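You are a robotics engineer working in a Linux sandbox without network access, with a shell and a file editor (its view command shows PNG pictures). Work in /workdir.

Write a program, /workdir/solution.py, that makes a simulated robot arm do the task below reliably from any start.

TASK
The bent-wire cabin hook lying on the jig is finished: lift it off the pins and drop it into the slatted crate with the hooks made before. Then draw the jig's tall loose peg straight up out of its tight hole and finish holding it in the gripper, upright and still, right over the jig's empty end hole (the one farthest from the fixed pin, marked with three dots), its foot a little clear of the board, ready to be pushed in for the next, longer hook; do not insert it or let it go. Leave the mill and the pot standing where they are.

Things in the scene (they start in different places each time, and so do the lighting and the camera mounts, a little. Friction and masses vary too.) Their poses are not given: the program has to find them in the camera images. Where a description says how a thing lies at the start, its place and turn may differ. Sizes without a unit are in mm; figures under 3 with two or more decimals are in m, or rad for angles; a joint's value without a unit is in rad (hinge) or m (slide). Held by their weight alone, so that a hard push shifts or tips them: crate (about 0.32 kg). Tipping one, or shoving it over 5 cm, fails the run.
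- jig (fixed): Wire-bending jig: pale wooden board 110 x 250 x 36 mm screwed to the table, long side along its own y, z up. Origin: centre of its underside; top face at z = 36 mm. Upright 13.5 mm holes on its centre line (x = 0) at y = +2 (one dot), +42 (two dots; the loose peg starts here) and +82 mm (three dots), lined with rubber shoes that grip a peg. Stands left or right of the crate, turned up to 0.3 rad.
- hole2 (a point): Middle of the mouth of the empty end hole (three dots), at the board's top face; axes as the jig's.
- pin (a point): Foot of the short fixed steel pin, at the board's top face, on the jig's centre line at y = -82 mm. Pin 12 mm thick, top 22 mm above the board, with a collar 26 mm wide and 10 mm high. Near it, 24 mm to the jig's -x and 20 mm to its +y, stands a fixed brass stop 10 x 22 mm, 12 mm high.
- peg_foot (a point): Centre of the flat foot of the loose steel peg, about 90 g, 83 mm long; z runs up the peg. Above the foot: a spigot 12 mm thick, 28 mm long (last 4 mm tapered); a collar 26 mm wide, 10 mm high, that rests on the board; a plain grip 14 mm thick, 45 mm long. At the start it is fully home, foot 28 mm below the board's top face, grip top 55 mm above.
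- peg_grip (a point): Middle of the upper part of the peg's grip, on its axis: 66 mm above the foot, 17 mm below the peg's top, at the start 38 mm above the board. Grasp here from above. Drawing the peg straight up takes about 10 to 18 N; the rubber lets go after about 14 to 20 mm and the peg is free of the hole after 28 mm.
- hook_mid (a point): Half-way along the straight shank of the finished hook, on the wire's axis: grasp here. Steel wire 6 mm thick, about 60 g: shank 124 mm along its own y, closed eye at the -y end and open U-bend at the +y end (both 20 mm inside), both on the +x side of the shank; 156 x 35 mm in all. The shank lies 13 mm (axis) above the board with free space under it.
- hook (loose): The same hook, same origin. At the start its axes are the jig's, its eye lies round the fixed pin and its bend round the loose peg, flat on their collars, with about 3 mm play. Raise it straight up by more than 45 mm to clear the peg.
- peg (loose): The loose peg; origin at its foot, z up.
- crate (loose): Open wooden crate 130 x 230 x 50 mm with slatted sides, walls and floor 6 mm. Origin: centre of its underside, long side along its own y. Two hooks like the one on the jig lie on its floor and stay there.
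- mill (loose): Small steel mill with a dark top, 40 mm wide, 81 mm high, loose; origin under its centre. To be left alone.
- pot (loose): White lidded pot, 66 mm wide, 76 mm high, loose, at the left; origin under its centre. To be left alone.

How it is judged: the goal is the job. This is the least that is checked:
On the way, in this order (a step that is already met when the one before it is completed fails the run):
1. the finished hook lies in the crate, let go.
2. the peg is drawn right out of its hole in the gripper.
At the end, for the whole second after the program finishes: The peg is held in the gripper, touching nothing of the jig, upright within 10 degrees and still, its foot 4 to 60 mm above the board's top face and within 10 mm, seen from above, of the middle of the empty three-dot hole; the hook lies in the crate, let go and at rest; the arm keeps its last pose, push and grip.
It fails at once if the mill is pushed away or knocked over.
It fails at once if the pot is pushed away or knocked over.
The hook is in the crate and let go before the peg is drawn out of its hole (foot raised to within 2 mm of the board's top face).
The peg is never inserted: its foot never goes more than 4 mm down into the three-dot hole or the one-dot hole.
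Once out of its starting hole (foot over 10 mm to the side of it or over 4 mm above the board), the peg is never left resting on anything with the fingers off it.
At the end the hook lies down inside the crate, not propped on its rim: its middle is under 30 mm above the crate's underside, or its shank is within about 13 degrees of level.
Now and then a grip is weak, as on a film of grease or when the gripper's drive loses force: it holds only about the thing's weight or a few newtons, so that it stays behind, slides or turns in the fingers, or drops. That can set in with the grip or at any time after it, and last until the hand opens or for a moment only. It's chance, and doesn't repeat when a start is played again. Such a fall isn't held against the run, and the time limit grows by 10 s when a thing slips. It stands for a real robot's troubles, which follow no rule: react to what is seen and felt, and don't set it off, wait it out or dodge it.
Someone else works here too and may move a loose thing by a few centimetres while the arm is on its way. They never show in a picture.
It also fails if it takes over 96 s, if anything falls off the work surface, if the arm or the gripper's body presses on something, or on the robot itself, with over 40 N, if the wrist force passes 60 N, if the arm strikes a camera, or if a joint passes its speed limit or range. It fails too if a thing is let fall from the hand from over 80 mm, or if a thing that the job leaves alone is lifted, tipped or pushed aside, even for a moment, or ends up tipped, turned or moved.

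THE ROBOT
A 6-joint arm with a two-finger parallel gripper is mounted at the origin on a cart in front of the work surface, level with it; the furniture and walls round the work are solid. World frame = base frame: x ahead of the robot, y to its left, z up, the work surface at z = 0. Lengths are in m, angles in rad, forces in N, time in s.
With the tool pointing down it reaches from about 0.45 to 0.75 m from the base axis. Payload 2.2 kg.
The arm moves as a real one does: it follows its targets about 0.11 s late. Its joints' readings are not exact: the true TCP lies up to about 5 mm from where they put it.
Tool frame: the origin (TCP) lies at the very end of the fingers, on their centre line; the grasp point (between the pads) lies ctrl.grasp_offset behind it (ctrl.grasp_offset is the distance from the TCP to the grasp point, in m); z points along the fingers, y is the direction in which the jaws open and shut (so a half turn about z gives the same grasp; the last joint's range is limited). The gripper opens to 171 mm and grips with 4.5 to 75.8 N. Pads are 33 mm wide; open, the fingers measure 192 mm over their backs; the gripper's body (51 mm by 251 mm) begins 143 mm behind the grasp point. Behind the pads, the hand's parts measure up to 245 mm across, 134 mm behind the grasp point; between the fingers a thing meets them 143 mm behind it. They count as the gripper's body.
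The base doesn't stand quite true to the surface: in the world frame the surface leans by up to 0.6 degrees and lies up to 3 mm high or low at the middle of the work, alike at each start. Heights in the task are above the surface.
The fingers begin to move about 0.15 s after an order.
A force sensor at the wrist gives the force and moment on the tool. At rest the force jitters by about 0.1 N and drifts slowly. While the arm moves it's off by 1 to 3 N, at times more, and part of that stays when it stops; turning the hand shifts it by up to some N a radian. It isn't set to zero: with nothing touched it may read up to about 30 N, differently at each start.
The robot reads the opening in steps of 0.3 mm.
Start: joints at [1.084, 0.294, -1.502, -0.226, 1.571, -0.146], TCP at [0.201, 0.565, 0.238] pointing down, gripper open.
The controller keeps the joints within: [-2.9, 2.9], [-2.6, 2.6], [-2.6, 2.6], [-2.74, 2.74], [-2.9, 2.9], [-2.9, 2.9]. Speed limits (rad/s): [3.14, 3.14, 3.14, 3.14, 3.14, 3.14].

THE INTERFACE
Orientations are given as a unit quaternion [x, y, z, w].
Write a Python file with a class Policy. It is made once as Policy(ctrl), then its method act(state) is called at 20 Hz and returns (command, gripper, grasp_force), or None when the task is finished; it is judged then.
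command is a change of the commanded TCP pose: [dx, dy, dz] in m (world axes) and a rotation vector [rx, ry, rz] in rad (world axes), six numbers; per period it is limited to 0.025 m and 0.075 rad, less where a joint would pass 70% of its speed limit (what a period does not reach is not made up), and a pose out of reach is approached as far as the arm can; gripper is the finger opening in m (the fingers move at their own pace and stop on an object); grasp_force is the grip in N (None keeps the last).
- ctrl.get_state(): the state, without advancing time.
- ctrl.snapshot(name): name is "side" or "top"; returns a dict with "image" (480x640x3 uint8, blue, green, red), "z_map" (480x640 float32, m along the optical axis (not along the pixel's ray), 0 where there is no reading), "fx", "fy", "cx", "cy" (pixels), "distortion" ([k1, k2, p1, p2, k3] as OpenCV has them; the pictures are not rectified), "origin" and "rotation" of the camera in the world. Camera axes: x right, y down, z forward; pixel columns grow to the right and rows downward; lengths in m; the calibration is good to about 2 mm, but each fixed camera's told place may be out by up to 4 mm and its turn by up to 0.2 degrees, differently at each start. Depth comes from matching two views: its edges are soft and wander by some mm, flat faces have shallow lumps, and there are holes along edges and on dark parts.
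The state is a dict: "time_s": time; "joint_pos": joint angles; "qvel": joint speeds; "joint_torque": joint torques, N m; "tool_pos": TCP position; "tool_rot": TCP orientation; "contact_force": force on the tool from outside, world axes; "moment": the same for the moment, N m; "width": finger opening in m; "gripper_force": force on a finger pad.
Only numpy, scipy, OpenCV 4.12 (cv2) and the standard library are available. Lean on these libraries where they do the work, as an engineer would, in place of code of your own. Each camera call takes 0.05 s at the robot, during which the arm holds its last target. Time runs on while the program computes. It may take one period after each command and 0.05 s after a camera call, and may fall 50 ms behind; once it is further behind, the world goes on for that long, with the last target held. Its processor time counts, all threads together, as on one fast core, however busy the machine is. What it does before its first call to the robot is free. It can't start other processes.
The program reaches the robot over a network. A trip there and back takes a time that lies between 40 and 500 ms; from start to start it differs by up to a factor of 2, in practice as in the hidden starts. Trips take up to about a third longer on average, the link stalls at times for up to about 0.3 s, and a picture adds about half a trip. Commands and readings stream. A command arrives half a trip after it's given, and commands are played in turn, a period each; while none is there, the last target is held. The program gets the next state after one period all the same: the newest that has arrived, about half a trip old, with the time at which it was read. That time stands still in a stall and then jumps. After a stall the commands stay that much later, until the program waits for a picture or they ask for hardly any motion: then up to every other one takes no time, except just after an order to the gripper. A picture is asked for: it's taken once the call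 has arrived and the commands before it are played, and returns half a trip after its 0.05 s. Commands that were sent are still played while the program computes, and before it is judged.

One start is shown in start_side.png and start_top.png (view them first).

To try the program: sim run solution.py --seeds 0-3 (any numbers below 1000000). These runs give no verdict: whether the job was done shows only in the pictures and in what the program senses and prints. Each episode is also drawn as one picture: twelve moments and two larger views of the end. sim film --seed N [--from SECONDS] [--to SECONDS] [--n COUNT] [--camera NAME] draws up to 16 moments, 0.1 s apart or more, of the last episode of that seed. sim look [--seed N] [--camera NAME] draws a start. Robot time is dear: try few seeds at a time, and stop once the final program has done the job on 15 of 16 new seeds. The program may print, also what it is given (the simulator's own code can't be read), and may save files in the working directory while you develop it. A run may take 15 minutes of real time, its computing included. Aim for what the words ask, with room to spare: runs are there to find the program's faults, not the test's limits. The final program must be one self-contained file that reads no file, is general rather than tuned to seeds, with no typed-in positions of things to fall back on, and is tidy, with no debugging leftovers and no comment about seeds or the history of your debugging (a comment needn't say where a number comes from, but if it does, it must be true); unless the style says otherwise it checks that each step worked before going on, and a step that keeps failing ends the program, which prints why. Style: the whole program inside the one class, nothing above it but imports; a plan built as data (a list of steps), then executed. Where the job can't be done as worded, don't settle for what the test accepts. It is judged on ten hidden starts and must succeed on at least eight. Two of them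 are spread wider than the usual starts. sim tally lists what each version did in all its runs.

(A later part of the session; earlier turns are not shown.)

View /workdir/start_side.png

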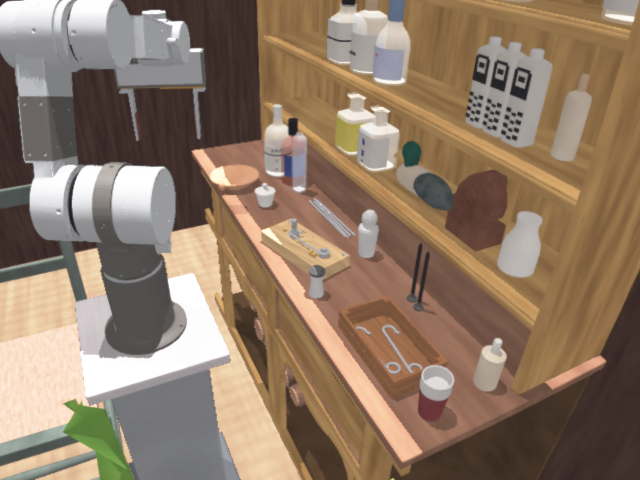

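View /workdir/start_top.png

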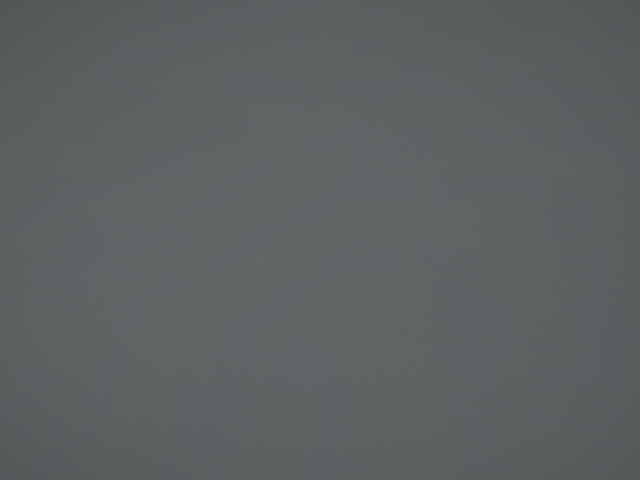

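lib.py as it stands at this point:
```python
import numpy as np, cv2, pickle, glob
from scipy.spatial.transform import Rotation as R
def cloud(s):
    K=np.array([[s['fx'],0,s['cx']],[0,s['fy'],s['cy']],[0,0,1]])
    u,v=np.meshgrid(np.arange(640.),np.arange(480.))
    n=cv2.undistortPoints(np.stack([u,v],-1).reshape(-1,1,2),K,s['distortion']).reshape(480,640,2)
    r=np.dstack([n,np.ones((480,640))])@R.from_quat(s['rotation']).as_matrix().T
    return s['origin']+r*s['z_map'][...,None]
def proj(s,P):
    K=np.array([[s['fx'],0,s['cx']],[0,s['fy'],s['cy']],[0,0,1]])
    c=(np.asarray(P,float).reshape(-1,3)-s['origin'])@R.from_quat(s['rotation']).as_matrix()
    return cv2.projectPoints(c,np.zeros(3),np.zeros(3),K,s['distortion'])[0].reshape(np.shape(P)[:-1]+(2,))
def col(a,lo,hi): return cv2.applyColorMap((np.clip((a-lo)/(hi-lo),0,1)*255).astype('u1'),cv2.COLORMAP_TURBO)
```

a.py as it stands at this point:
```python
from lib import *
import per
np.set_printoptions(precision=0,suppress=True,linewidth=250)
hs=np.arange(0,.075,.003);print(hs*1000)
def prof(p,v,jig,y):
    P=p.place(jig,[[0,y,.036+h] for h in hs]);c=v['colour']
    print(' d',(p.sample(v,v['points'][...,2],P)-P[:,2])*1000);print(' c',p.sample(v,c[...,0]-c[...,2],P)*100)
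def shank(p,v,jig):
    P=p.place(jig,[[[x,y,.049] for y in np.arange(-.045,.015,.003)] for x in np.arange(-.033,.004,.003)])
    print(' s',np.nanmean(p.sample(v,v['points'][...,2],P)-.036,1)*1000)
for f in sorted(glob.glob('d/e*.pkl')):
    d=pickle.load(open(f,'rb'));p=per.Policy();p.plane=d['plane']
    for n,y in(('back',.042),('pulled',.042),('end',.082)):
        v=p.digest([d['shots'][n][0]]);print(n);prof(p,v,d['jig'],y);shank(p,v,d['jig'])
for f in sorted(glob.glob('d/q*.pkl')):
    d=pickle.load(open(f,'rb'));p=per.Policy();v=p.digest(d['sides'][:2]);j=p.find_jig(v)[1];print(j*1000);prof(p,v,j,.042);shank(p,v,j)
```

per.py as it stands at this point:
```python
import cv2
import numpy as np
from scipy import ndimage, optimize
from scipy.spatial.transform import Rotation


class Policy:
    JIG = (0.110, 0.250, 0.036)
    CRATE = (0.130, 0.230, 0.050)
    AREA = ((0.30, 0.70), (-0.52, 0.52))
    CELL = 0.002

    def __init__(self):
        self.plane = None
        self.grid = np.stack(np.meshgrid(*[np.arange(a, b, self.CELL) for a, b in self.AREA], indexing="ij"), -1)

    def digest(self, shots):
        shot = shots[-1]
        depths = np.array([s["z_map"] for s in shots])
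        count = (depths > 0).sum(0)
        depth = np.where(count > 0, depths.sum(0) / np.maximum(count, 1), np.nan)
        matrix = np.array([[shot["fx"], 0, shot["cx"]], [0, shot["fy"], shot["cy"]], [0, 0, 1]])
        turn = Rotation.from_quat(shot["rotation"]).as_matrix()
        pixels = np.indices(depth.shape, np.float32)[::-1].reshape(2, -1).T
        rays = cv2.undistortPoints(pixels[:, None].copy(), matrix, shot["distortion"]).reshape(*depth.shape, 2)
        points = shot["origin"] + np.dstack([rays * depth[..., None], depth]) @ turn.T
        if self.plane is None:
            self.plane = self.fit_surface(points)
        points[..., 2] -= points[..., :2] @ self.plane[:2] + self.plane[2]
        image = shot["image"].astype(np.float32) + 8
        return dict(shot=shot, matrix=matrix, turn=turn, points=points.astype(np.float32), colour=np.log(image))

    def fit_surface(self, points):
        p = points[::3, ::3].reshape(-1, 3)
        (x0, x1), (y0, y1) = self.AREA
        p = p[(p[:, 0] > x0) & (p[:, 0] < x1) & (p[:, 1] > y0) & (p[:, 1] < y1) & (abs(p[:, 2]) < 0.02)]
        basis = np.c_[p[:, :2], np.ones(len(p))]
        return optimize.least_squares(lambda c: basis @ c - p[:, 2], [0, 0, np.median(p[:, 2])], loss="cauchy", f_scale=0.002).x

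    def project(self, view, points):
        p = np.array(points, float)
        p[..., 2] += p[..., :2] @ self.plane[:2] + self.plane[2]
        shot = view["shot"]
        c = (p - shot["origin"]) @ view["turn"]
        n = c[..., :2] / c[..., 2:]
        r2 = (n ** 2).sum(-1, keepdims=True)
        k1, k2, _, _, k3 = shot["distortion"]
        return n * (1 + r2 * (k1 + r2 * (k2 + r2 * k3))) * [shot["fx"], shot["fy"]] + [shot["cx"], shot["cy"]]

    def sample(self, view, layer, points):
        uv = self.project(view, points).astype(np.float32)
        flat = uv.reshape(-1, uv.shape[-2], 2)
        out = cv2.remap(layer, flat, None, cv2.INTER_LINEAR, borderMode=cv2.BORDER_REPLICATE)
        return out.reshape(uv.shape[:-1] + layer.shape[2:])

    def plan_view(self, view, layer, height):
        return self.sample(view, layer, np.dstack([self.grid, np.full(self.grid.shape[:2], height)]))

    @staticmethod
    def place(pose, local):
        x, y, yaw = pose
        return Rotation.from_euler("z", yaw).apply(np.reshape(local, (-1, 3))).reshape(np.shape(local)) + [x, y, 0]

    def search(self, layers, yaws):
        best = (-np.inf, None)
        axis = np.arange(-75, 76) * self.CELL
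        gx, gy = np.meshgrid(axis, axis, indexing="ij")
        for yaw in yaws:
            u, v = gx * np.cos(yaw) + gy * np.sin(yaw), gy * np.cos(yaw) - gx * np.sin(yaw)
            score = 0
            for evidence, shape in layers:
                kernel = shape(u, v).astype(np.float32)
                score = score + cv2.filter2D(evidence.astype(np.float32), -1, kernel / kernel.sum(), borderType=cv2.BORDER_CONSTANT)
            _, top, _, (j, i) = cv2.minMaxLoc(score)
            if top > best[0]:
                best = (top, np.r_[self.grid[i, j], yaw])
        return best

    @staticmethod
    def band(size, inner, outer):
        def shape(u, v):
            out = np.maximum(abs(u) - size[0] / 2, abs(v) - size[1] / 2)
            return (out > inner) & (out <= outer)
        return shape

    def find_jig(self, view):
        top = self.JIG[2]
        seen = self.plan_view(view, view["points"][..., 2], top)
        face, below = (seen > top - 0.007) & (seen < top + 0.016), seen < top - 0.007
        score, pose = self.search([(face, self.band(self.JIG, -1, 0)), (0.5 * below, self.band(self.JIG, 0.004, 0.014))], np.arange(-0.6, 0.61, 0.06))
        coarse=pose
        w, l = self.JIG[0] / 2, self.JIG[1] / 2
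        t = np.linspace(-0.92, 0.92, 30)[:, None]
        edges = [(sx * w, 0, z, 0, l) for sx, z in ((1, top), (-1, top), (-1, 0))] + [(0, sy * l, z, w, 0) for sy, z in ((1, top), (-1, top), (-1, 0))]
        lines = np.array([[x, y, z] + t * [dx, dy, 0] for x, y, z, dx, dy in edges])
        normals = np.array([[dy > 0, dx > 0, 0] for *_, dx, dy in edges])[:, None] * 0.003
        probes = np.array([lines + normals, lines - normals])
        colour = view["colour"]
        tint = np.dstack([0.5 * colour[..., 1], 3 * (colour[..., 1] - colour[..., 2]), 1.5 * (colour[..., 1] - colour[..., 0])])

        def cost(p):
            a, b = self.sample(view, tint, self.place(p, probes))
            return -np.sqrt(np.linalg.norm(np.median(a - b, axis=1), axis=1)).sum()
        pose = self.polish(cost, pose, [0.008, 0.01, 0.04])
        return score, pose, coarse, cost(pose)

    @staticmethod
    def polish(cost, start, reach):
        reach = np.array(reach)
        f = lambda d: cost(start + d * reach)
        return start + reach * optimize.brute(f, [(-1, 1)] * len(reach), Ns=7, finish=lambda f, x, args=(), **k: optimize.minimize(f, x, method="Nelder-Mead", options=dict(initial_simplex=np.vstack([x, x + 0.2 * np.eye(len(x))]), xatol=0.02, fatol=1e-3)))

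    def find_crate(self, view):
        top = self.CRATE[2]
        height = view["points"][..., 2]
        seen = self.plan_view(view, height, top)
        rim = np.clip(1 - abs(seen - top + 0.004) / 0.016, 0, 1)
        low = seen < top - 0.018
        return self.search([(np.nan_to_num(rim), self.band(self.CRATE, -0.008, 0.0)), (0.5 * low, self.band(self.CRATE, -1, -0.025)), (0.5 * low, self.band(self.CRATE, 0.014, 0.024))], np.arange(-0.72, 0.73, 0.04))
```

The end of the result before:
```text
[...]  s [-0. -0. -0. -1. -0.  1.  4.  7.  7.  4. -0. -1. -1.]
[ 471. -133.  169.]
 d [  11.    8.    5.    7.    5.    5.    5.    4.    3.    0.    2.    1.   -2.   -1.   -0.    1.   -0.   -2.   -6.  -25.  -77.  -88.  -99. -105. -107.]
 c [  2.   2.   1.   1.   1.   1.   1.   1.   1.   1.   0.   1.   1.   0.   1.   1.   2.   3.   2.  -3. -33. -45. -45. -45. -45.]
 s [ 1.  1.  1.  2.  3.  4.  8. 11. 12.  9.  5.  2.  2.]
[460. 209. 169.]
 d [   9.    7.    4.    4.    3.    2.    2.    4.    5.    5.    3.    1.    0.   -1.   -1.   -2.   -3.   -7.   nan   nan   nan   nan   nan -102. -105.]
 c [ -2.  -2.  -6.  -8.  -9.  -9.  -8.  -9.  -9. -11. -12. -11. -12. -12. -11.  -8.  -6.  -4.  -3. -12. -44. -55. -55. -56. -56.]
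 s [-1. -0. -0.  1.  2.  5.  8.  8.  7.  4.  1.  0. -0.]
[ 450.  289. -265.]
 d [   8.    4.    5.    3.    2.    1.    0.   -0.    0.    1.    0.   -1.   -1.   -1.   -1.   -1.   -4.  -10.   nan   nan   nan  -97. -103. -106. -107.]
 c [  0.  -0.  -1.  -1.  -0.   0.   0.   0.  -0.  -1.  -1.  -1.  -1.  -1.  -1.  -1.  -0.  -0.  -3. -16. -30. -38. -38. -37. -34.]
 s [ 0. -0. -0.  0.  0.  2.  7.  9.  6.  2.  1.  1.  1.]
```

```bash
cd /workdir; cat > solution.py <<'E'
import cv2
import numpy as np
from scipy import optimize
from scipy.spatial.transform import Rotation


class Policy:
    """Moves the finished hook from the jig to the crate, then draws the peg and holds it over the end hole.

    Only the side camera is used, as the top camera's view is blocked. It finds things to some mm; the
    rest is felt: the board's height with the fingertips, the middle of a grip by the sideways force.
    Points are (x, y, height above the work surface), poses on the surface are (x, y, yaw).
    """

    class StepFailed(Exception):
        """A step did not do what it should; the message says why."""

    # The things (m).
    JIG = (0.110, 0.250, 0.036)
    CRATE = (0.130, 0.230, 0.050)
    PIN_Y, START_HOLE_Y, END_HOLE_Y = -0.082, 0.042, 0.082
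    HOLES_Y = (START_HOLE_Y, END_HOLE_Y, 0.002)
    STOP_XY = (-0.024, -0.062)
    SHANK = (-0.015, -0.020, 0.013)         # its middle on the jig, height above the board
    HOOK_LENGTH = 0.156
    PEG_LENGTH, PEG_DEPTH = 0.083, 0.028
    WIRE_WIDTHS, PEG_WIDTHS = (0.003, 0.009), (0.010, 0.017)

    # The motion (m, s, N, rad).
    PERIOD = 0.05
    TRAVEL_HEIGHT = 0.125
    LOOKOUT_X, LOOKOUT_HEIGHT = 0.45, 0.22  # from here the hand hides nothing on the surface
    RELEASE_HEIGHT = 0.027
    PEG_OVERLAP = 0.036                     # fingertips below the peg's top
    FOOT_CLEARANCE = 0.021
    HOOK_OPENING, PEG_OPENING = 0.040, 0.046
    SOFT_GRIP, HOOK_GRIP, PEG_GRIP = 5.0, 40.0, 65.0
    WRIST_RANGE = 2.65
    TRIES = 4

    # The part of the surface that is searched, and the cell of its plan views (m).
    AREA = ((0.30, 0.70), (-0.52, 0.52))
    CELL = 0.002

    def __init__(self, ctrl):
        self.ctrl = ctrl
        self.grid = np.stack(np.meshgrid(*[np.arange(*span, self.CELL) for span in self.AREA], indexing="ij"), -1)
        self.state = None
        self.target = self.heading = self.attitude = None
        self.opening, self.grip = self.HOOK_OPENING, self.SOFT_GRIP
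        self.plane = None                   # the surface in the camera's world: z = a x + b y + c
        self.offset = np.zeros(3)           # the arm's world less the camera's, as felt
        self.old_steel = None
        self.jig = self.crate = self.hook = self.peg = None
        self.left_over_crate = False
        self.program = self.execute(self.build_plan())

    def act(self, state):
        self.state = state
        command = next(self.program, None)
        return None if command is None else (command, self.opening, self.grip)

    # ---------------------------------------------------------------- the plan

    def build_plan(self):
        """Each step names what it does, the width it must keep between the fingers and where to go if it fails.

        An action that returns the name of a step goes on from there.
        """
        def step(name, action, retry, holds=None):
            return dict(name=name, action=action, retry=retry, holds=holds)

        return [
            step("survey", self.survey, retry="survey"),
            step("reach hook", self.reach_hook, retry="find hook"),
            step("grip hook", self.grip_hook, retry="find hook"),
            step("lift hook", self.lift_hook, retry="find hook", holds=self.WIRE_WIDTHS),
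            step("carry hook", self.carry_hook, retry="find hook", holds=self.WIRE_WIDTHS),
            step("lower hook", self.lower_hook, retry="find hook", holds=self.WIRE_WIDTHS),
            step("release hook", self.release_hook, retry="release hook"),
            step("find hook", self.find_hook, retry="find hook"),
            step("find peg", self.find_peg, retry="find peg"),
            step("reach peg", self.reach_peg, retry="find peg"),
            step("grip peg", self.grip_peg, retry="find peg"),
            step("draw peg", self.draw_peg, retry="find peg", holds=self.PEG_WIDTHS),
            step("carry peg", self.carry_peg, retry="find peg", holds=self.PEG_WIDTHS),
        ]

    def execute(self, plan):
        names = [step["name"] for step in plan]
        tries = dict.fromkeys(names, 0)
        index = 0
        while index < len(plan):
            step = plan[index]
            if tries[step["name"]] >= self.TRIES:
                print(f"stopped: '{step['name']}' failed {self.TRIES} times")
                return
            try:
                following = yield from self.supervise(step)
            except self.StepFailed as failure:
                print(f"{self.state['time_s']:.1f} s: '{step['name']}' failed: {failure}")
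                following = step["retry"]
            tries[step["name"]] += following is not None
            index = index + 1 if following is None else names.index(following)
        print(f"{self.state['time_s']:.1f} s: done, the hook is in the crate and the peg is held over the end hole")

    def supervise(self, step):
        """Runs a step's action, and breaks it off when the thing it holds is gone."""
        action = step["action"]()
        while True:
            if step["holds"] and self.state["width"] < step["holds"][0]:
                self.left_over_crate = self.in_crate(self.state["tool_pos"])
                raise self.StepFailed("the thing has slipped out of the fingers")
            try:
                command = next(action)
            except StopIteration as end:
                return end.value
            yield command

    def require(self, condition, reason):
        if not condition:
            raise self.StepFailed(reason)

    # ---------------------------------------------------------------- the steps

    def survey(self):
        self.adopt_pose()
        view = self.look(3)
        self.jig, self.crate = self.locate_jig(view), self.locate_crate(view)
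        self.require(self.jig is not None, "the jig is not seen")
        self.require(self.crate is not None, "the crate is not seen")
        self.old_steel = cv2.dilate((view["steel"] > 0.4).astype(np.uint8), np.ones((3, 3), np.uint8)) > 0
        self.hook = self.locate_hook_on_pins(view)
        self.require(self.hook is not None, "no hook is seen on the jig")
        yield from self.go_to_lookout(self.heading_for(self.hook["point"], self.hook["yaw"]))

    def reach_hook(self):
        """Straddles the shank and feels down for what lies under it."""
        point, on_pins = self.hook["point"], self.hook["on_pins"]
        self.left_over_crate = False
        self.opening = self.hook["opening"]
        yield from self.travel(point, self.heading_for(point, self.hook["yaw"]))
        yield from self.descend(point + [0, 0, 0.003 if on_pins else 0.008])
        floor = yield from self.feel_down(self.to_arm(point)[2] - (0.030 if on_pins else 0.011))
        if on_pins:
            self.require(floor is not None, "the board is not felt")
            self.offset[2] += floor - (self.to_arm(point)[2] - self.SHANK[2])
        if floor is not None:
            yield from self.move(np.r_[self.target[:2], floor + (0.003 if on_pins else 0.0008)])
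        yield from self.wait(0.7)

    def grip_hook(self):
        shift = yield from self.close_centred(self.WIRE_WIDTHS, self.HOOK_GRIP)
        if self.hook["on_pins"]:
            self.offset += shift

    def lift_hook(self):
        yield from self.move(self.target + [0, 0, 0.05], speed=0.05, force_limit=15.0)
        yield from self.rise(self.TRAVEL_HEIGHT)

    def carry_hook(self):
        yield from self.travel(*self.release_pose())
        yield from self.settle()

    def lower_hook(self):
        """Looks at the crate once more, since it may have been moved, and lowers the hook below its rim."""
        self.update_crate(self.look(1))
        point, heading = self.release_pose()
        yield from self.travel(point, heading)
        try:
            yield from self.descend(point)
        except self.StepFailed as failure:
            print(f"the hook is let go early: {failure}")

    def release_hook(self):
        self.left_over_crate = True
        self.opening = 0.030
        yield from self.wait(0.8)
        self.require(self.state["width"] > 0.02, "the fingers do not open")

    def find_hook(self):
        """Goes on only if the hook lies in the crate; wherever else it lies, it is fetched again."""
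        yield from self.withdraw()
        view = self.look(3)
        self.update_crate(view)
        self.hook = self.locate_hook_on_pins(view)
        if self.hook is None:
            wires = self.locate_new_wires(view)
            strays = [wire for wire in wires if not (self.in_crate(wire["middle"]) and wire["middle"][2] < 0.024)]
            if not strays:
                self.require(wires or self.left_over_crate, "the hook is nowhere to be seen")
                return None
            self.hook = self.choose_grasp(view, strays[0])
        print(f"{self.state['time_s']:.1f} s: the hook is not in the crate, fetching it from {self.hook['point'].round(3)}")
        return "reach hook"

    def find_peg(self):
        yield from self.withdraw()
        view = self.look(2)
        for hole_y in self.HOLES_Y:
            top = self.measure_peg_top(view, hole_y)
            if top is not None:
                self.peg = dict(hole_y=hole_y, top=top)
                return
        raise self.StepFailed("the peg stands in none of the holes")

    def reach_peg(self):
        point = self.on_jig(0, self.peg["hole_y"], self.peg["top"] - self.PEG_OVERLAP)
        self.opening = self.PEG_OPENING
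        yield from self.travel(point, self.heading_for(point, self.jig[2]), height=point[2] + self.PEG_OVERLAP + 0.035)
        yield from self.descend(point)

    def grip_peg(self):
        self.offset += yield from self.close_centred(self.PEG_WIDTHS, self.PEG_GRIP)

    def draw_peg(self):
        """Pulls up along the hole, giving way sideways so that the arm's flexing does not jam the peg."""
        zero = yield from self.mean_force()
        start = self.target.copy()
        foot = self.peg["top"] - self.PEG_LENGTH
        while self.target[2] - start[2] < 0.006 - foot:
            force = self.state["contact_force"] - zero
            self.require(np.linalg.norm(force) < 42.0, "the peg is stuck")
            yield self.command(self.target + np.r_[0.0005 * force[:2], 0.012] * self.PERIOD)
        yield from self.move(start + [0, 0, self.FOOT_CLEARANCE - foot], speed=0.03)
        yield from self.set_foot_clearance(self.peg["hole_y"])

    def carry_peg(self):
        way = self.on_jig(0, self.END_HOLE_Y, 0) - self.on_jig(0, self.peg["hole_y"], 0)
        yield from self.move(self.target + way, speed=0.05)
        yield from self.set_foot_clearance(self.END_HOLE_Y)
        yield from self.wait(0.3)

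    # ---------------------------------------------------------------- skills

    def set_foot_clearance(self, hole_y):
        """Looks at the held peg's foot and makes up for any way it has slid in the fingers."""
        for _ in range(self.TRIES):
            yield from self.settle()
            foot = self.measure_peg_foot(self.look(1), hole_y)
            self.require(foot is not None, "the peg is not seen under the fingers")
            if abs(foot - self.FOOT_CLEARANCE) < 0.008:
                return
            print(f"{self.state['time_s']:.1f} s: the peg's foot is {foot * 1000:.0f} mm above the board, correcting")
            yield from self.move(self.target + [0, 0, self.FOOT_CLEARANCE - foot], speed=0.03, force_limit=35.0)
        raise self.StepFailed("the peg keeps sliding in the fingers")

    def release_pose(self):
        """The fingertips' point and the heading that put the held hook in the middle of the crate."""
        heading = self.heading_for(self.crate, self.crate[2], near=self.heading)
        along = self.hook["off_middle"] * np.array([np.cos(heading), np.sin(heading), 0])
        return self.place(self.crate, [-0.005, 0, self.RELEASE_HEIGHT]) + along, heading

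    def update_crate(self, view):
        pose = self.locate_crate(view)
        if pose is not None:
            self.crate = pose

    def withdraw(self):
        self.opening = max(self.opening, 0.030)
        if self.state["width"] < 0.02:
            yield from self.wait(0.5)
        yield from self.rise(self.TRAVEL_HEIGHT)
        yield from self.go_to_lookout(self.heading)
        yield from self.settle()

    def go_to_lookout(self, heading):
        point = [self.LOOKOUT_X, np.clip(self.target[1], -0.3, 0.3), self.LOOKOUT_HEIGHT]
        yield from self.move(self.to_arm(point), heading, speed=0.25)

    def close_centred(self, widths, grip):
        """Closes softly, moves over until the thing is no longer pushed aside, then squeezes. Returns the move."""
        zero = yield from self.mean_force()
        start = self.target.copy()
        across = np.array([np.sin(self.heading), -np.cos(self.heading), 0])
        self.grip = self.SOFT_GRIP
        while self.opening > 0:
            self.opening = max(0.0, self.opening - 0.04 * self.PERIOD)
            yield self.command(self.target)
        for _ in range(6):
            yield from self.wait(0.45)
            push = ((yield from self.mean_force()) - zero) @ across
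            if abs(push) < 1.5 and self.state["width"] < widths[1]:
                break
            yield from self.move(self.target + across * np.clip(push / 3500.0, -0.003, 0.003))
        self.require(widths[0] < self.state["width"] < widths[1],
                     f"the fingers close to {self.state['width'] * 1000:.1f} mm")
        self.grip = grip
        yield from self.wait(0.3)
        return self.target - start

    def feel_down(self, lowest):
        """Creeps down and returns the z at which the fingertips touch, or None.

        The target never leads the last reading by much, so a slow or stalled link cannot build up force.
        """
        zero = yield from self.mean_force()
        deadline = self.state["time_s"] + 20.0
        while self.state["tool_pos"][2] > lowest + 0.0005 and self.state["time_s"] < deadline:
            reached = self.state["tool_pos"][2]
            if self.state["contact_force"][2] - zero[2] > 2.0:
                return reached
            z = max(self.target[2] - 0.004 * self.PERIOD, reached - 0.0011, lowest)
            yield self.command(np.r_[self.target[:2], min(z, self.target[2])])
        return None

    # ---------------------------------------------------------------- motion

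    def to_arm(self, point):
        return self.to_world(point) + self.offset

    def heading_for(self, point, yaw, near=-np.pi / 2):
        """The direction of the tool's x axis that lets the jaws shut along `yaw` within the last joint's range."""
        shoulder = np.arctan2(point[1], point[0]) - 0.17
        headings = yaw + np.pi / 2 + np.pi * np.arange(-3, 3)
        return min(headings[abs(headings - shoulder) < self.WRIST_RANGE], key=lambda h: abs(h - near))

    def adopt_pose(self):
        self.target = np.array(self.state["tool_pos"])
        self.attitude = Rotation.from_quat(self.state["tool_rot"])
        axis = self.attitude.apply([1, 0, 0])
        self.heading = np.arctan2(axis[1], axis[0])

    def command(self, target, heading=None):
        """The change of pose that takes the commanded TCP to `target`, pointing down."""
        if heading is not None:
            self.heading = heading
        attitude = Rotation.from_euler("xz", [np.pi, self.heading])
        change = np.r_[target - self.target, (attitude * self.attitude.inv()).as_rotvec()]
        self.target, self.attitude = np.array(target), attitude
        return change

    def wait(self, seconds):
        for _ in range(round(seconds / self.PERIOD)):
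            yield np.zeros(6)

    def mean_force(self):
        readings = []
        for command in self.wait(0.2):
            yield command
            readings.append(self.state["contact_force"])
        return np.mean(readings, axis=0)

    def move(self, goal, heading=None, speed=0.15, force_limit=None):
        """A smooth straight move at a mean `speed`."""
        start, start_heading, zero = self.target.copy(), self.heading, np.array(self.state["contact_force"])
        turn = 0.0 if heading is None else heading - start_heading
        distance = np.linalg.norm(goal - start)
        seconds = max(distance / speed, abs(turn) / 0.8, np.sqrt(distance / 0.2), self.PERIOD)
        for t in np.linspace(0, 1, int(np.ceil(seconds / self.PERIOD)) + 1)[1:]:
            if force_limit:
                force = np.linalg.norm(self.state["contact_force"] - zero)
                self.require(force < force_limit, f"something is in the way ({force:.0f} N)")
            share = t * t * (3 - 2 * t)
            yield self.command(start + share * (goal - start), start_heading + share * turn)

    def settle(self):
        """Waits until the readings show the arm at rest at its target."""
        calm = 0
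        for command in self.wait(2.5):
            yield command
            there = np.linalg.norm(self.state["tool_pos"] - self.target) < 0.004
            calm = calm + 1 if there and np.abs(self.state["qvel"]).max() < 0.012 else 0
            if calm >= 3:
                return True
        return False

    def rise(self, height):
        z = self.to_arm([*self.target[:2], height])[2]
        if z > self.target[2]:
            yield from self.move(np.r_[self.target[:2], z])

    def travel(self, point, heading, height=TRAVEL_HEIGHT):
        yield from self.move(self.to_arm([*point[:2], height]), heading, speed=0.22)

    def descend(self, point):
        """Takes out the standing difference between target and reading, then goes down, slowly at the end."""
        if (yield from self.settle()):
            yield from self.wait(0.2)
            self.target = np.array(self.state["tool_pos"])
        goal = self.to_arm(point)
        yield from self.move(goal + [0, 0, 0.045], speed=0.12, force_limit=12.0)
        yield from self.move(goal, speed=0.04, force_limit=8.0)
        self.require((yield from self.settle()), "the hand does not get down")

    # ---------------------------------------------------------------- geometry

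    @staticmethod
    def place(pose, local):
        """Points given in the frame of a thing at `pose`."""
        turned = Rotation.from_euler("z", pose[2]).apply(np.reshape(local, (-1, 3)))
        return turned.reshape(np.shape(local)) + [pose[0], pose[1], 0]

    @staticmethod
    def relative(pose, points):
        """Points in the frame of a thing at `pose`."""
        return Rotation.from_euler("z", -pose[2]).apply(np.asarray(points) - [pose[0], pose[1], 0])

    def on_jig(self, x, y, above_board):
        return self.place(self.jig, np.stack(np.broadcast_arrays(x, y, np.add(above_board, self.JIG[2])), -1))

    def in_crate(self, point):
        return bool(np.all(abs(self.relative(self.crate, point)[:2]) < np.array(self.CRATE[:2]) / 2 - 0.004))

    def to_world(self, points):
        world = np.array(points, float)
        world[..., 2] += world[..., :2] @ self.plane[:2] + self.plane[2]
        return world

    # ---------------------------------------------------------------- seeing

    def look(self, frames):
        return self.digest([self.ctrl.snapshot("side") for _ in range(frames)])

    def digest(self, shots):
        """Per pixel: the point seen (mean of the shots), the log colour, and how much it is like thin steel."""
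        shot = shots[-1]
        depths = np.array([each["z_map"] for each in shots])
        count = (depths > 0).sum(0)
        depth = np.where(count > 0, depths.sum(0) / np.maximum(count, 1), np.nan)
        matrix = np.array([[shot["fx"], 0, shot["cx"]], [0, shot["fy"], shot["cy"]], [0, 0, 1]])
        turn = Rotation.from_quat(shot["rotation"]).as_matrix()
        pixels = np.indices(depth.shape, np.float32)[::-1].reshape(2, -1).T.copy()
        rays = cv2.undistortPoints(pixels[:, None], matrix, shot["distortion"]).reshape(*depth.shape, 2)
        points = shot["origin"] + np.dstack([rays * depth[..., None], depth]) @ turn.T
        if self.plane is None:
            self.plane = self.fit_surface(points[::3, ::3].reshape(-1, 3))
        points[..., 2] -= points[..., :2] @ self.plane[:2] + self.plane[2]
        colour = np.log(shot["image"].astype(np.float32) + 8)
        blueness = colour[..., 0] - colour[..., 2]
        ridge = cv2.morphologyEx(blueness, cv2.MORPH_TOPHAT, cv2.getStructuringElement(cv2.MORPH_ELLIPSE, (7, 7)))
        return dict(shot=shot, turn=turn, points=points, height=points[..., 2].astype(np.float32), colour=colour,
                    steel=ridge / np.maximum(ridge - blueness, 0.25))

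    def in_area(self, points):
        low, high = np.transpose(self.AREA)
        return np.all((points[..., :2] > low) & (points[..., :2] < high), axis=-1)

    def fit_surface(self, points):
        points = points[self.in_area(points) & (abs(points[:, 2]) < 0.02)]
        basis = np.c_[points[:, :2], np.ones(len(points))]
        return optimize.least_squares(lambda plane: basis @ plane - points[:, 2], [0, 0, np.median(points[:, 2])],
                                      loss="cauchy", f_scale=0.002).x

    def sample(self, view, layer, points):
        """A picture layer's values where the points appear."""
        shot = view["shot"]
        camera = (self.to_world(points) - shot["origin"]) @ view["turn"]
        flat = camera[..., :2] / camera[..., 2:]
        r2 = (flat ** 2).sum(-1, keepdims=True)
        k1, k2, _, _, k3 = shot["distortion"]
        pixels = flat * (1 + r2 * (k1 + r2 * (k2 + r2 * k3))) * [shot["fx"], shot["fy"]] + [shot["cx"], shot["cy"]]
        values = cv2.remap(layer, pixels.astype(np.float32).reshape(-1, pixels.shape[-2], 2), None,
                           cv2.INTER_LINEAR, borderMode=cv2.BORDER_REPLICATE)
        return values.reshape(pixels.shape[:-1] + layer.shape[2:])

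    def heights_through(self, view, level):
        """Plan view of the heights seen through each cell of a level plane."""
        return self.sample(view, view["height"], np.dstack([self.grid, np.full(self.grid.shape[:2], level)]))

    def match_rectangle(self, size, bands, yaws):
        """Best score and pose of a rectangle; a band is a plan view and the distances from the outline it counts at."""
        axis = np.arange(-75, 76) * self.CELL
        cells = np.stack(np.meshgrid(axis, axis, [0], indexing="ij"), -1).reshape(-1, 3)
        best = (-np.inf, None)
        for yaw in yaws:
            outside = (abs(self.relative((0, 0, yaw), cells)[:, :2]) - np.array(size[:2]) / 2).max(1)
            score = 0
            for evidence, inner, outer in bands:
                kernel = ((outside > inner) & (outside <= outer)).astype(np.float32).reshape(len(axis), -1)
                score = score + cv2.filter2D(evidence.astype(np.float32), -1, kernel / kernel.sum(),
                                             borderType=cv2.BORDER_CONSTANT)
            _, top, _, (column, row) = cv2.minMaxLoc(score)
            if top > best[0]:
                best = (top, np.r_[self.grid[row, column], yaw])
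        return best

    def locate_crate(self, view):
        """The crate is a rim with lower ground inside and outside of it."""
        top = self.CRATE[2]
        seen = self.heights_through(view, top)
        rim = np.nan_to_num(np.clip(1 - abs(seen - top + 0.004) / 0.016, 0, 1))
        low = 0.5 * (seen < top - 0.018)
        score, pose = self.match_rectangle(self.CRATE, [(rim, -0.008, 0), (low, -1, -0.025), (low, 0.014, 0.024)],
                                           np.arange(-0.72, 0.73, 0.04))
        return pose if score > 1.2 else None

    def locate_jig(self, view):
        """The board's top face is found by depth, then its outline is fitted to the sharper colour edges."""
        top = self.JIG[2]
        seen = self.heights_through(view, top)
        face, low = (seen > top - 0.007) & (seen < top + 0.016), 0.5 * (seen < top - 0.007)
        score, pose = self.match_rectangle(self.JIG, [(face, -1, 0), (low, 0.004, 0.014)], np.arange(-0.6, 0.61, 0.06))
        if score < 1.1:
            return None
        half_x, half_y = np.array(self.JIG[:2]) / 2
        t = np.linspace(-0.92, 0.92, 30)[:, None]
        sides = ((1, top), (-1, top), (-1, 0))
        edges = np.array([[side * half_x, 0, z] + t * [0, half_y, 0] for side, z in sides]
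                         + [[0, side * half_y, z] + t * [half_x, 0, 0] for side, z in sides])
        normals = np.repeat([[[0.003, 0, 0]], [[0, 0.003, 0]]], len(sides), axis=0)
        probes = np.array([edges + normals, edges - normals])
        blue, green, red = cv2.split(view["colour"])
        tint = np.dstack([0.5 * green, 3 * (green - red), 1.5 * (green - blue)])
        reach = np.array([0.008, 0.010, 0.04])

        def cost(change):
            one, other = self.sample(view, tint, self.place(pose + change * reach, probes))
            return -np.sqrt(np.linalg.norm(np.median(one - other, axis=1), axis=1)).sum()

        rough = optimize.brute(cost, [(-1, 1)] * 3, Ns=7, finish=None)
        options = dict(initial_simplex=np.vstack([rough, rough + 0.2 * np.eye(3)]), xatol=0.02, fatol=1e-3)
        return pose + reach * optimize.minimize(cost, rough, method="Nelder-Mead", options=options).x

    def locate_hook_on_pins(self, view):
        """The grasp of a hook on the pins, whose shank is a ridge in the depth from end to end; else None."""
        x, y, height = self.SHANK
        across, along = np.meshgrid(x + np.arange(-9, 10) * 0.002, y + np.arange(-14, 14) * 0.002, indexing="ij")
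        seen = self.sample(view, view["height"], self.on_jig(across, along, height))
        for half in np.split(seen, 2, axis=1):
            profile = np.nanmedian(half, axis=1)
            if not profile[6:13].max() - (profile[:4].min() + profile[-4:].min()) / 2 > 0.0055:
                return None
        return dict(point=self.on_jig(x, y, height), yaw=self.jig[2], on_pins=True, off_middle=0.0,
                    opening=self.HOOK_OPENING)

    def locate_new_wires(self, view):
        """Straight stretches of wire that were not there at the start, the longest first."""
        points, height = view["points"], np.nan_to_num(view["height"])
        local = self.relative(self.jig, np.nan_to_num(points).reshape(-1, 3)).reshape(points.shape)
        on_board = np.all(abs(local[..., :2]) < np.array(self.JIG[:2]) / 2, axis=-1) & (height > self.JIG[2] - 0.006)
        # Glare on the pale board can hide the steel's colour; there the wire shows as a ridge in the depth.
        smooth = cv2.GaussianBlur(np.where(on_board, height, self.JIG[2]).astype(np.float32), (0, 0), 0.8)
        ridge = cv2.morphologyEx(smooth, cv2.MORPH_TOPHAT, np.ones((7, 7), np.uint8))
        glare = view["shot"]["image"][..., 2] > 245
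        wire = np.where(on_board, np.where(glare, ridge > 0.003, view["steel"] > 0.5),
                        (view["steel"] > 0.55) & ~self.old_steel)
        for fixture in ((0, self.PIN_Y), (0, self.START_HOLE_Y), self.STOP_XY):
            wire &= np.linalg.norm(local[..., :2] - fixture, axis=-1) > 0.014
        points = points[wire & self.in_area(points) & (height > -0.008) & (height < 0.085)]
        wires = []
        while len(wires) < 4 and (found := self.fit_wire(points)) is not None:
            wires.append(found[0])
            points = points[~found[1]]
        return wires

    def fit_wire(self, points):
        """The line, seen from above, with most of a hook's length covered by points, and the points it explains."""
        if len(points) < 15:
            return None
        best = (0, None)
        for first, second in np.random.default_rng(0).integers(len(points), size=(1200, 2)):
            way = points[second] - points[first]
            length = np.linalg.norm(way[:2])
            if 0.04 < length < 0.13:
                reach = points - (points[first] + points[second]) / 2
                along = reach[:, :2] @ way[:2] / length
                miss = reach - np.outer(along, way / length)
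                near = (np.linalg.norm(miss, axis=1) < 0.005) & (abs(along) < 0.085)
                cover = 0.006 * len(np.unique(along[near] // 0.006))
                if cover > best[0]:
                    best = (cover, near)
        if best[0] < 0.065:
            return None
        line = cv2.fitLine(points[best[1]].astype(np.float32), cv2.DIST_HUBER, 0, 1e-4, 1e-3).ravel().astype(float)
        way, centre = line[:3], line[3:]
        along = (points - centre) @ way
        whole = (np.linalg.norm(points - centre - np.outer(along, way), axis=1) < 0.035) & (abs(along) < 0.11)
        middle = centre + way * np.mean(np.percentile(along[whole], [2, 98]))
        return dict(middle=middle, way=way), whole

    def choose_grasp(self, view, wire):
        """The grasp near the middle of a fallen hook at which the fingers and the hand's body have most room."""
        points = view["points"][self.in_area(view["points"]) & (view["height"] < 0.3)]
        points = points[(points[:, 2] < self.LOOKOUT_HEIGHT - 0.03) | (points[:, 0] > self.LOOKOUT_X + 0.14)]
        yaw = np.arctan2(wire["way"][1], wire["way"][0]) - np.pi / 2
        choices = []
        for shift in np.arange(-0.03, 0.031, 0.01):
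            for opening in (self.HOOK_OPENING, 0.028, 0.018):
                point = wire["middle"] + shift * wire["way"] + [0, 0, 0.002]
                x, y, z = self.relative((*point[:2], yaw), points - [0, 0, point[2]]).T
                fingers = (abs(x) > 0.007) & (abs(x) < opening / 2 + 0.015) & (abs(y) < 0.021) & (z > 0.008)
                body = (abs(x) < 0.132) & (abs(y) < 0.032) & (z > 0.125)
                blocked = fingers.sum() + body.sum()
                choices.append((blocked + 100 * abs(shift) - 200 * opening, blocked, point, opening))
        _, blocked, point, opening = min(choices, key=lambda choice: choice[0])
        self.require(blocked < 40, "there is no room for the fingers round the fallen hook")
        heading = self.heading_for(point, yaw)
        off_middle = (point - wire["middle"])[:2] @ [np.cos(heading), np.sin(heading)]
        return dict(point=point, yaw=yaw, on_pins=False, off_middle=off_middle, opening=opening)

    def peg_profile(self, view, hole_y):
        """Heights above the board along a hole's axis, and the height above the board seen through each."""
        heights = np.arange(0, 0.1, 0.001)
        seen = self.sample(view, view["height"], self.on_jig(np.c_[[-0.002, 0, 0.002]], hole_y, heights))
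        return heights, np.nan_to_num(np.fmax.reduce(seen) - self.JIG[2], nan=-1.0)

    def measure_peg_top(self, view, hole_y):
        """Height above the board of the top of a peg that stands in the hole, or None."""
        heights, seen = self.peg_profile(view, hole_y)
        on_peg = abs(seen - heights) < 0.012
        if on_peg[(heights > 0.015) & (heights < 0.04)].mean() < 0.7:
            return None
        home = self.PEG_LENGTH - self.PEG_DEPTH
        top = heights[on_peg].max() + 0.004     # the soft depth edge takes a little off the top
        return home if top < home + 0.005 else min(top, self.PEG_LENGTH)

    def measure_peg_foot(self, view, hole_y):
        """Height above the board of the foot of a peg held over the hole, or None."""
        heights, seen = self.peg_profile(view, hole_y)
        on_peg = (seen > 0.009) & (abs(seen - heights) < 0.016)
        return heights[on_peg].min() + 0.002 if on_peg.sum() > 10 else None
E
cat > devtail.py <<'E'

_Base = Policy
import pickle, time
class Policy(_Base):
    FAULT = None
    def __init__(self, ctrl):
        self.log=[]; self.views=[]; self.tag=''; self.t0=0; self.fired=0
        super().__init__(ctrl)
    def supervise(self, step):
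        self.tag=step['name']; self.t0=len(self.log)
        return (yield from super().supervise(step))
    def look(self, n):
        shots=[self.ctrl.snapshot('side') for _ in range(n)]
        self.views.append((self.tag,self.state['time_s'],shots)); return self.digest(shots)
    def measure_peg_foot(self,v,y):
        r=super().measure_peg_foot(v,y); print('foot',r); return r
    def fault(self,r): return r
    def act(self, st):
        r=super().act(st)
        if r is None:
            name='d/r%d_%d.pkl'%(time.time(),abs(self.jig[1])*1e4)
            print(name,'jig',self.jig.round(3),'crate',self.crate.round(3),'offset',(self.offset*1000).round(1),'w',st['width'])
            tags={}
            f0=self.log[0][1]['contact_force']
            for t,s,*_ in self.log:
                a=tags.setdefault(t,[s['time_s'],0,99]); a[1]=max(a[1],np.linalg.norm(s['contact_force']-f0)); a[2]=min(a[2],s['gripper_force'])
            print(' '.join('%s@%.0f:%.0fN/g%.0f'%(k.replace(' ','_'),*v) for k,v in tags.items()),'q6 %.2f'%max(abs(l[1]['joint_pos'][5]) for l in self.log))
            pickle.dump(dict(log=self.log,views=self.views,jig=self.jig,crate=self.crate,plane=self.plane,offset=self.offset),open(name,'wb'))
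            return None
        self.log.append((self.tag,dict(st),self.target.copy(),self.opening))
        return self.fault(r)
E
cat > a.py <<'E'
from lib import *
import solution
for f in sorted(glob.glob('d/q*.pkl')):
    d=pickle.load(open(f,'rb'));p=solution.Policy(None);v=p.digest(d['sides']);p.jig=p.locate_jig(v);p.crate=p.locate_crate(v)
    print(p.jig.round(3),p.crate.round(3),p.locate_hook_on_pins(v) is not None,[p.measure_peg_top(v,y) for y in p.HOLES_Y],p.measure_peg_foot(v,.042))
for f in sorted(glob.glob('d/e*.pkl')):
    d=pickle.load(open(f,'rb'));p=solution.Policy(None);v=p.digest([d['shots']['start'][0]]);p.jig=d['jig'];p.old_steel=cv2.dilate((v["steel"] > 0.4).astype(np.uint8), np.ones((3, 3), np.uint8)) > 0
    v=p.digest([d['shots']['back'][0]]);print(p.locate_hook_on_pins(v),p.locate_new_wires(v),[p.measure_peg_foot(p.digest([d['shots'][n][0]]),y) for n,y in(('pulled',.042),('end',.082))])
    print(p.locate_crate(p.digest([d['shots']['over'][0]])))
    for t,s,pos,o in d['log'][::150]:
        a=R.from_quat(s['tool_rot']).apply([1,0,0]);print(s['joint_pos'][5], np.arctan2(pos[1],pos[0])-.17-np.arctan2(a[1],a[0]))
E
python3 a.py
```

```text
[ 0.499 -0.183  0.28 ] [ 0.462  0.16  -0.08 ] True [np.float64(0.061), None, None] 0.002
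[ 0.475  0.204 -0.293] [ 0.46  -0.228  0.16 ] True [0.05500000000000001, None, None] 0.006
[ 0.468  0.247 -0.245] [ 0.456 -0.132 -0.24 ] True [0.05500000000000001, None, None] 0.005
[ 0.514 -0.274  0.048] [ 0.442  0.274 -0.2  ] True [np.float64(0.061), None, None] 0.002
[ 0.48   0.171 -0.251] [ 0.478 -0.182 -0.2  ] True [0.05500000000000001, None, None] 0.007
[ 0.458 -0.265 -0.13 ] [ 0.456  0.284 -0.28 ] True [0.05500000000000001, None, None] 0.002
[ 0.462  0.246 -0.075] [ 0.466 -0.146 -0.12 ] True [0.05500000000000001, None, None] 0.006
[ 0.512 -0.176 -0.168] [0.45 0.24 0.16] True [0.05500000000000001, None, None] 0.002
[ 0.458  0.254 -0.201] [ 0.456 -0.286  0.2  ] True [0.05500000000000001, None, None] 0.002
[ 0.471 -0.134  0.166] [0.452 0.254 0.28 ] True [0.05500000000000001, None, None] 0.002
[0.46  0.209 0.172] [ 0.476 -0.14  -0.08 ] True [0.05500000000000001, None, None] 0.002
[ 0.451  0.289 -0.261] [ 0.45  -0.298 -0.24 ] True [0.05500000000000001, None, None] 0.006
None [{'middle': array([ 0.45450949, -0.22097523,  0.00904257]), 'way': array([-0.11688048,  0.9927516 , -0.02798501])}] [np.float64(0.019000000000000003), np.float64(0.019000000000000003)]
[ 0.458 -0.228  0.16 ]
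-0.14631445966174922 -0.17152454407318185
-1.0498227144784713 -1.0416681919965916
-1.468197747923084 -1.7729633659517876
-0.9642848621277748 -0.9729086140879485
None [{'middle': array([0.45246098, 0.16856421, 0.01049592]), 'way': array([-0.05006679,  0.99871248,  0.0081706 ])}] [np.float64(0.018000000000000002), np.float64(0.018000000000000002)]
[ 0.46  0.16 -0.04]
-0.14629622638437964 -0.17150483158741237
-2.4132050473185322 -2.418576928613362
-2.4131259756536076 -2.418429435150239
-2.3072577187249776 -2.3051612621238475
-2.3001704026833876 -2.2411957609852093
```

```bash
cd /workdir; sed -i 's/top = heights\[on_peg\].max() + 0.004 /top = heights[on_peg].max() + 0.002 /; s/top < home + 0.005/top < home + 0.006/' solution.py; cat solution.py devtail.py > dev.py; sim run dev.py --seeds 2-5 | grep -v drawn
```

```text
seed 2: ran (48.91 s, 1.64 s of it while the program computed)
  peaks (forces smoothed over 0.04 s; joint_speed as a share of its limit): {'wrist_N': 26.96, 'joint_speed': 0.29}; upsets: ['crate was moved 19 mm at 22.7 s']
  printed:
    foot 0.020000000000000004
    foot 0.020000000000000004
    47.4 s: done, the hook is in the crate and the peg is held over the end hole
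    d/r1799221600_2466.pkl jig [ 0.468  0.247 -0.245] crate [ 0.474 -0.14  -0.28 ] offset [ 2.9 -0.7 -2.2] w 0.012800999999999998
    survey@0:2N/g0 reach_hook@6:21N/g0 grip_hook@16:5N/g0 lift_hook@20:3N/g40 carry_hook@21:3N/g40 lower_hook@24:3N/g40 release_hook@28:1N/g0 find_hook@29:3N/g0 find_peg@31:1N/g0 reach_peg@33:5N/g0 grip_peg@39:1N/g0 draw_peg@41:28N/g65 carry_peg@45:2N/g65 q6 2.25
seed 3: ran (49.33 s, 1.61 s of it while the program computed)
  peaks (forces smoothed over 0.04 s; joint_speed as a share of its limit): {'wrist_N': 27.27, 'joint_speed': 0.29}; upsets: ['crate was moved 25 mm at 4.0 s']
  printed:
    foot 0.016
    foot 0.026000000000000002
    47.7 s: done, the hook is in the crate and the peg is held over the end hole
    d/r1799221610_2736.pkl jig [ 0.514 -0.274  0.048] crate [ 0.43   0.296 -0.2  ] offset [-1.5 -0.1  8.1] w 0.012800999999999998
    survey@0:1N/g0 reach_hook@5:20N/g0 grip_hook@15:1N/g0 lift_hook@17:2N/g5 carry_hook@19:3N/g40 lower_hook@22:2N/g40 release_hook@26:1N/g0 find_hook@27:4N/g0 find_peg@29:0N/g0 reach_peg@31:5N/g0 grip_peg@38:9N/g0 draw_peg@41:29N/g65 carry_peg@45:2N/g65 q6 2.25
seed 4: ran (46.23 s, 1.65 s of it while the program computed)
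  peaks (forces smoothed over 0.04 s; joint_speed as a share of its limit): {'wrist_N': 30.8, 'joint_speed': 0.29}
  printed:
    foot 0.020999999999999998
    foot 0.020000000000000004
    44.7 s: done, the hook is in the crate and the peg is held over the end hole
    d/r1799221606_1708.pkl jig [ 0.48   0.171 -0.251] crate [ 0.478 -0.182 -0.2  ] offset [ 3.5 -0.9  3.5] w 0.012800999999999998
    survey@0:3N/g0 reach_hook@6:19N/g0 grip_hook@14:8N/g0 lift_hook@19:3N/g40 carry_hook@20:2N/g40 lower_hook@22:3N/g40 release_hook@26:1N/g0 find_hook@27:3N/g0 find_peg@29:1N/g0 reach_peg@30:3N/g0 grip_peg@36:1N/g0 draw_peg@38:33N/g5 carry_peg@42:2N/g65 q6 2.25
seed 5: ran (48.69 s, 1.64 s of it while the program computed)
  peaks (forces smoothed over 0.04 s; joint_speed as a share of its limit): {'wrist_N': 28.94, 'joint_speed': 0.29}
  printed:
    foot 0.020000000000000004
    foot 0.018000000000000002
    47.2 s: done, the hook is in the crate and the peg is held over the end hole
    d/r1799221625_2648.pkl jig [ 0.458 -0.265 -0.13 ] crate [ 0.456  0.282 -0.28 ] offset [ 4.3 -0.6  0.4] w 0.012800999999999998
    survey@0:2N/g0 reach_hook@5:20N/g0 grip_hook@16:9N/g0 lift_hook@20:4N/g6 carry_hook@22:5N/g40 lower_hook@25:3N/g40 release_hook@29:1N/g0 find_hook@29:3N/g0 find_peg@31:1N/g0 reach_peg@33:3N/g0 grip_peg@39:2N/g0 draw_peg@41:30N/g65 carry_peg@45:2N/g65 q6 2.25
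4 run
```

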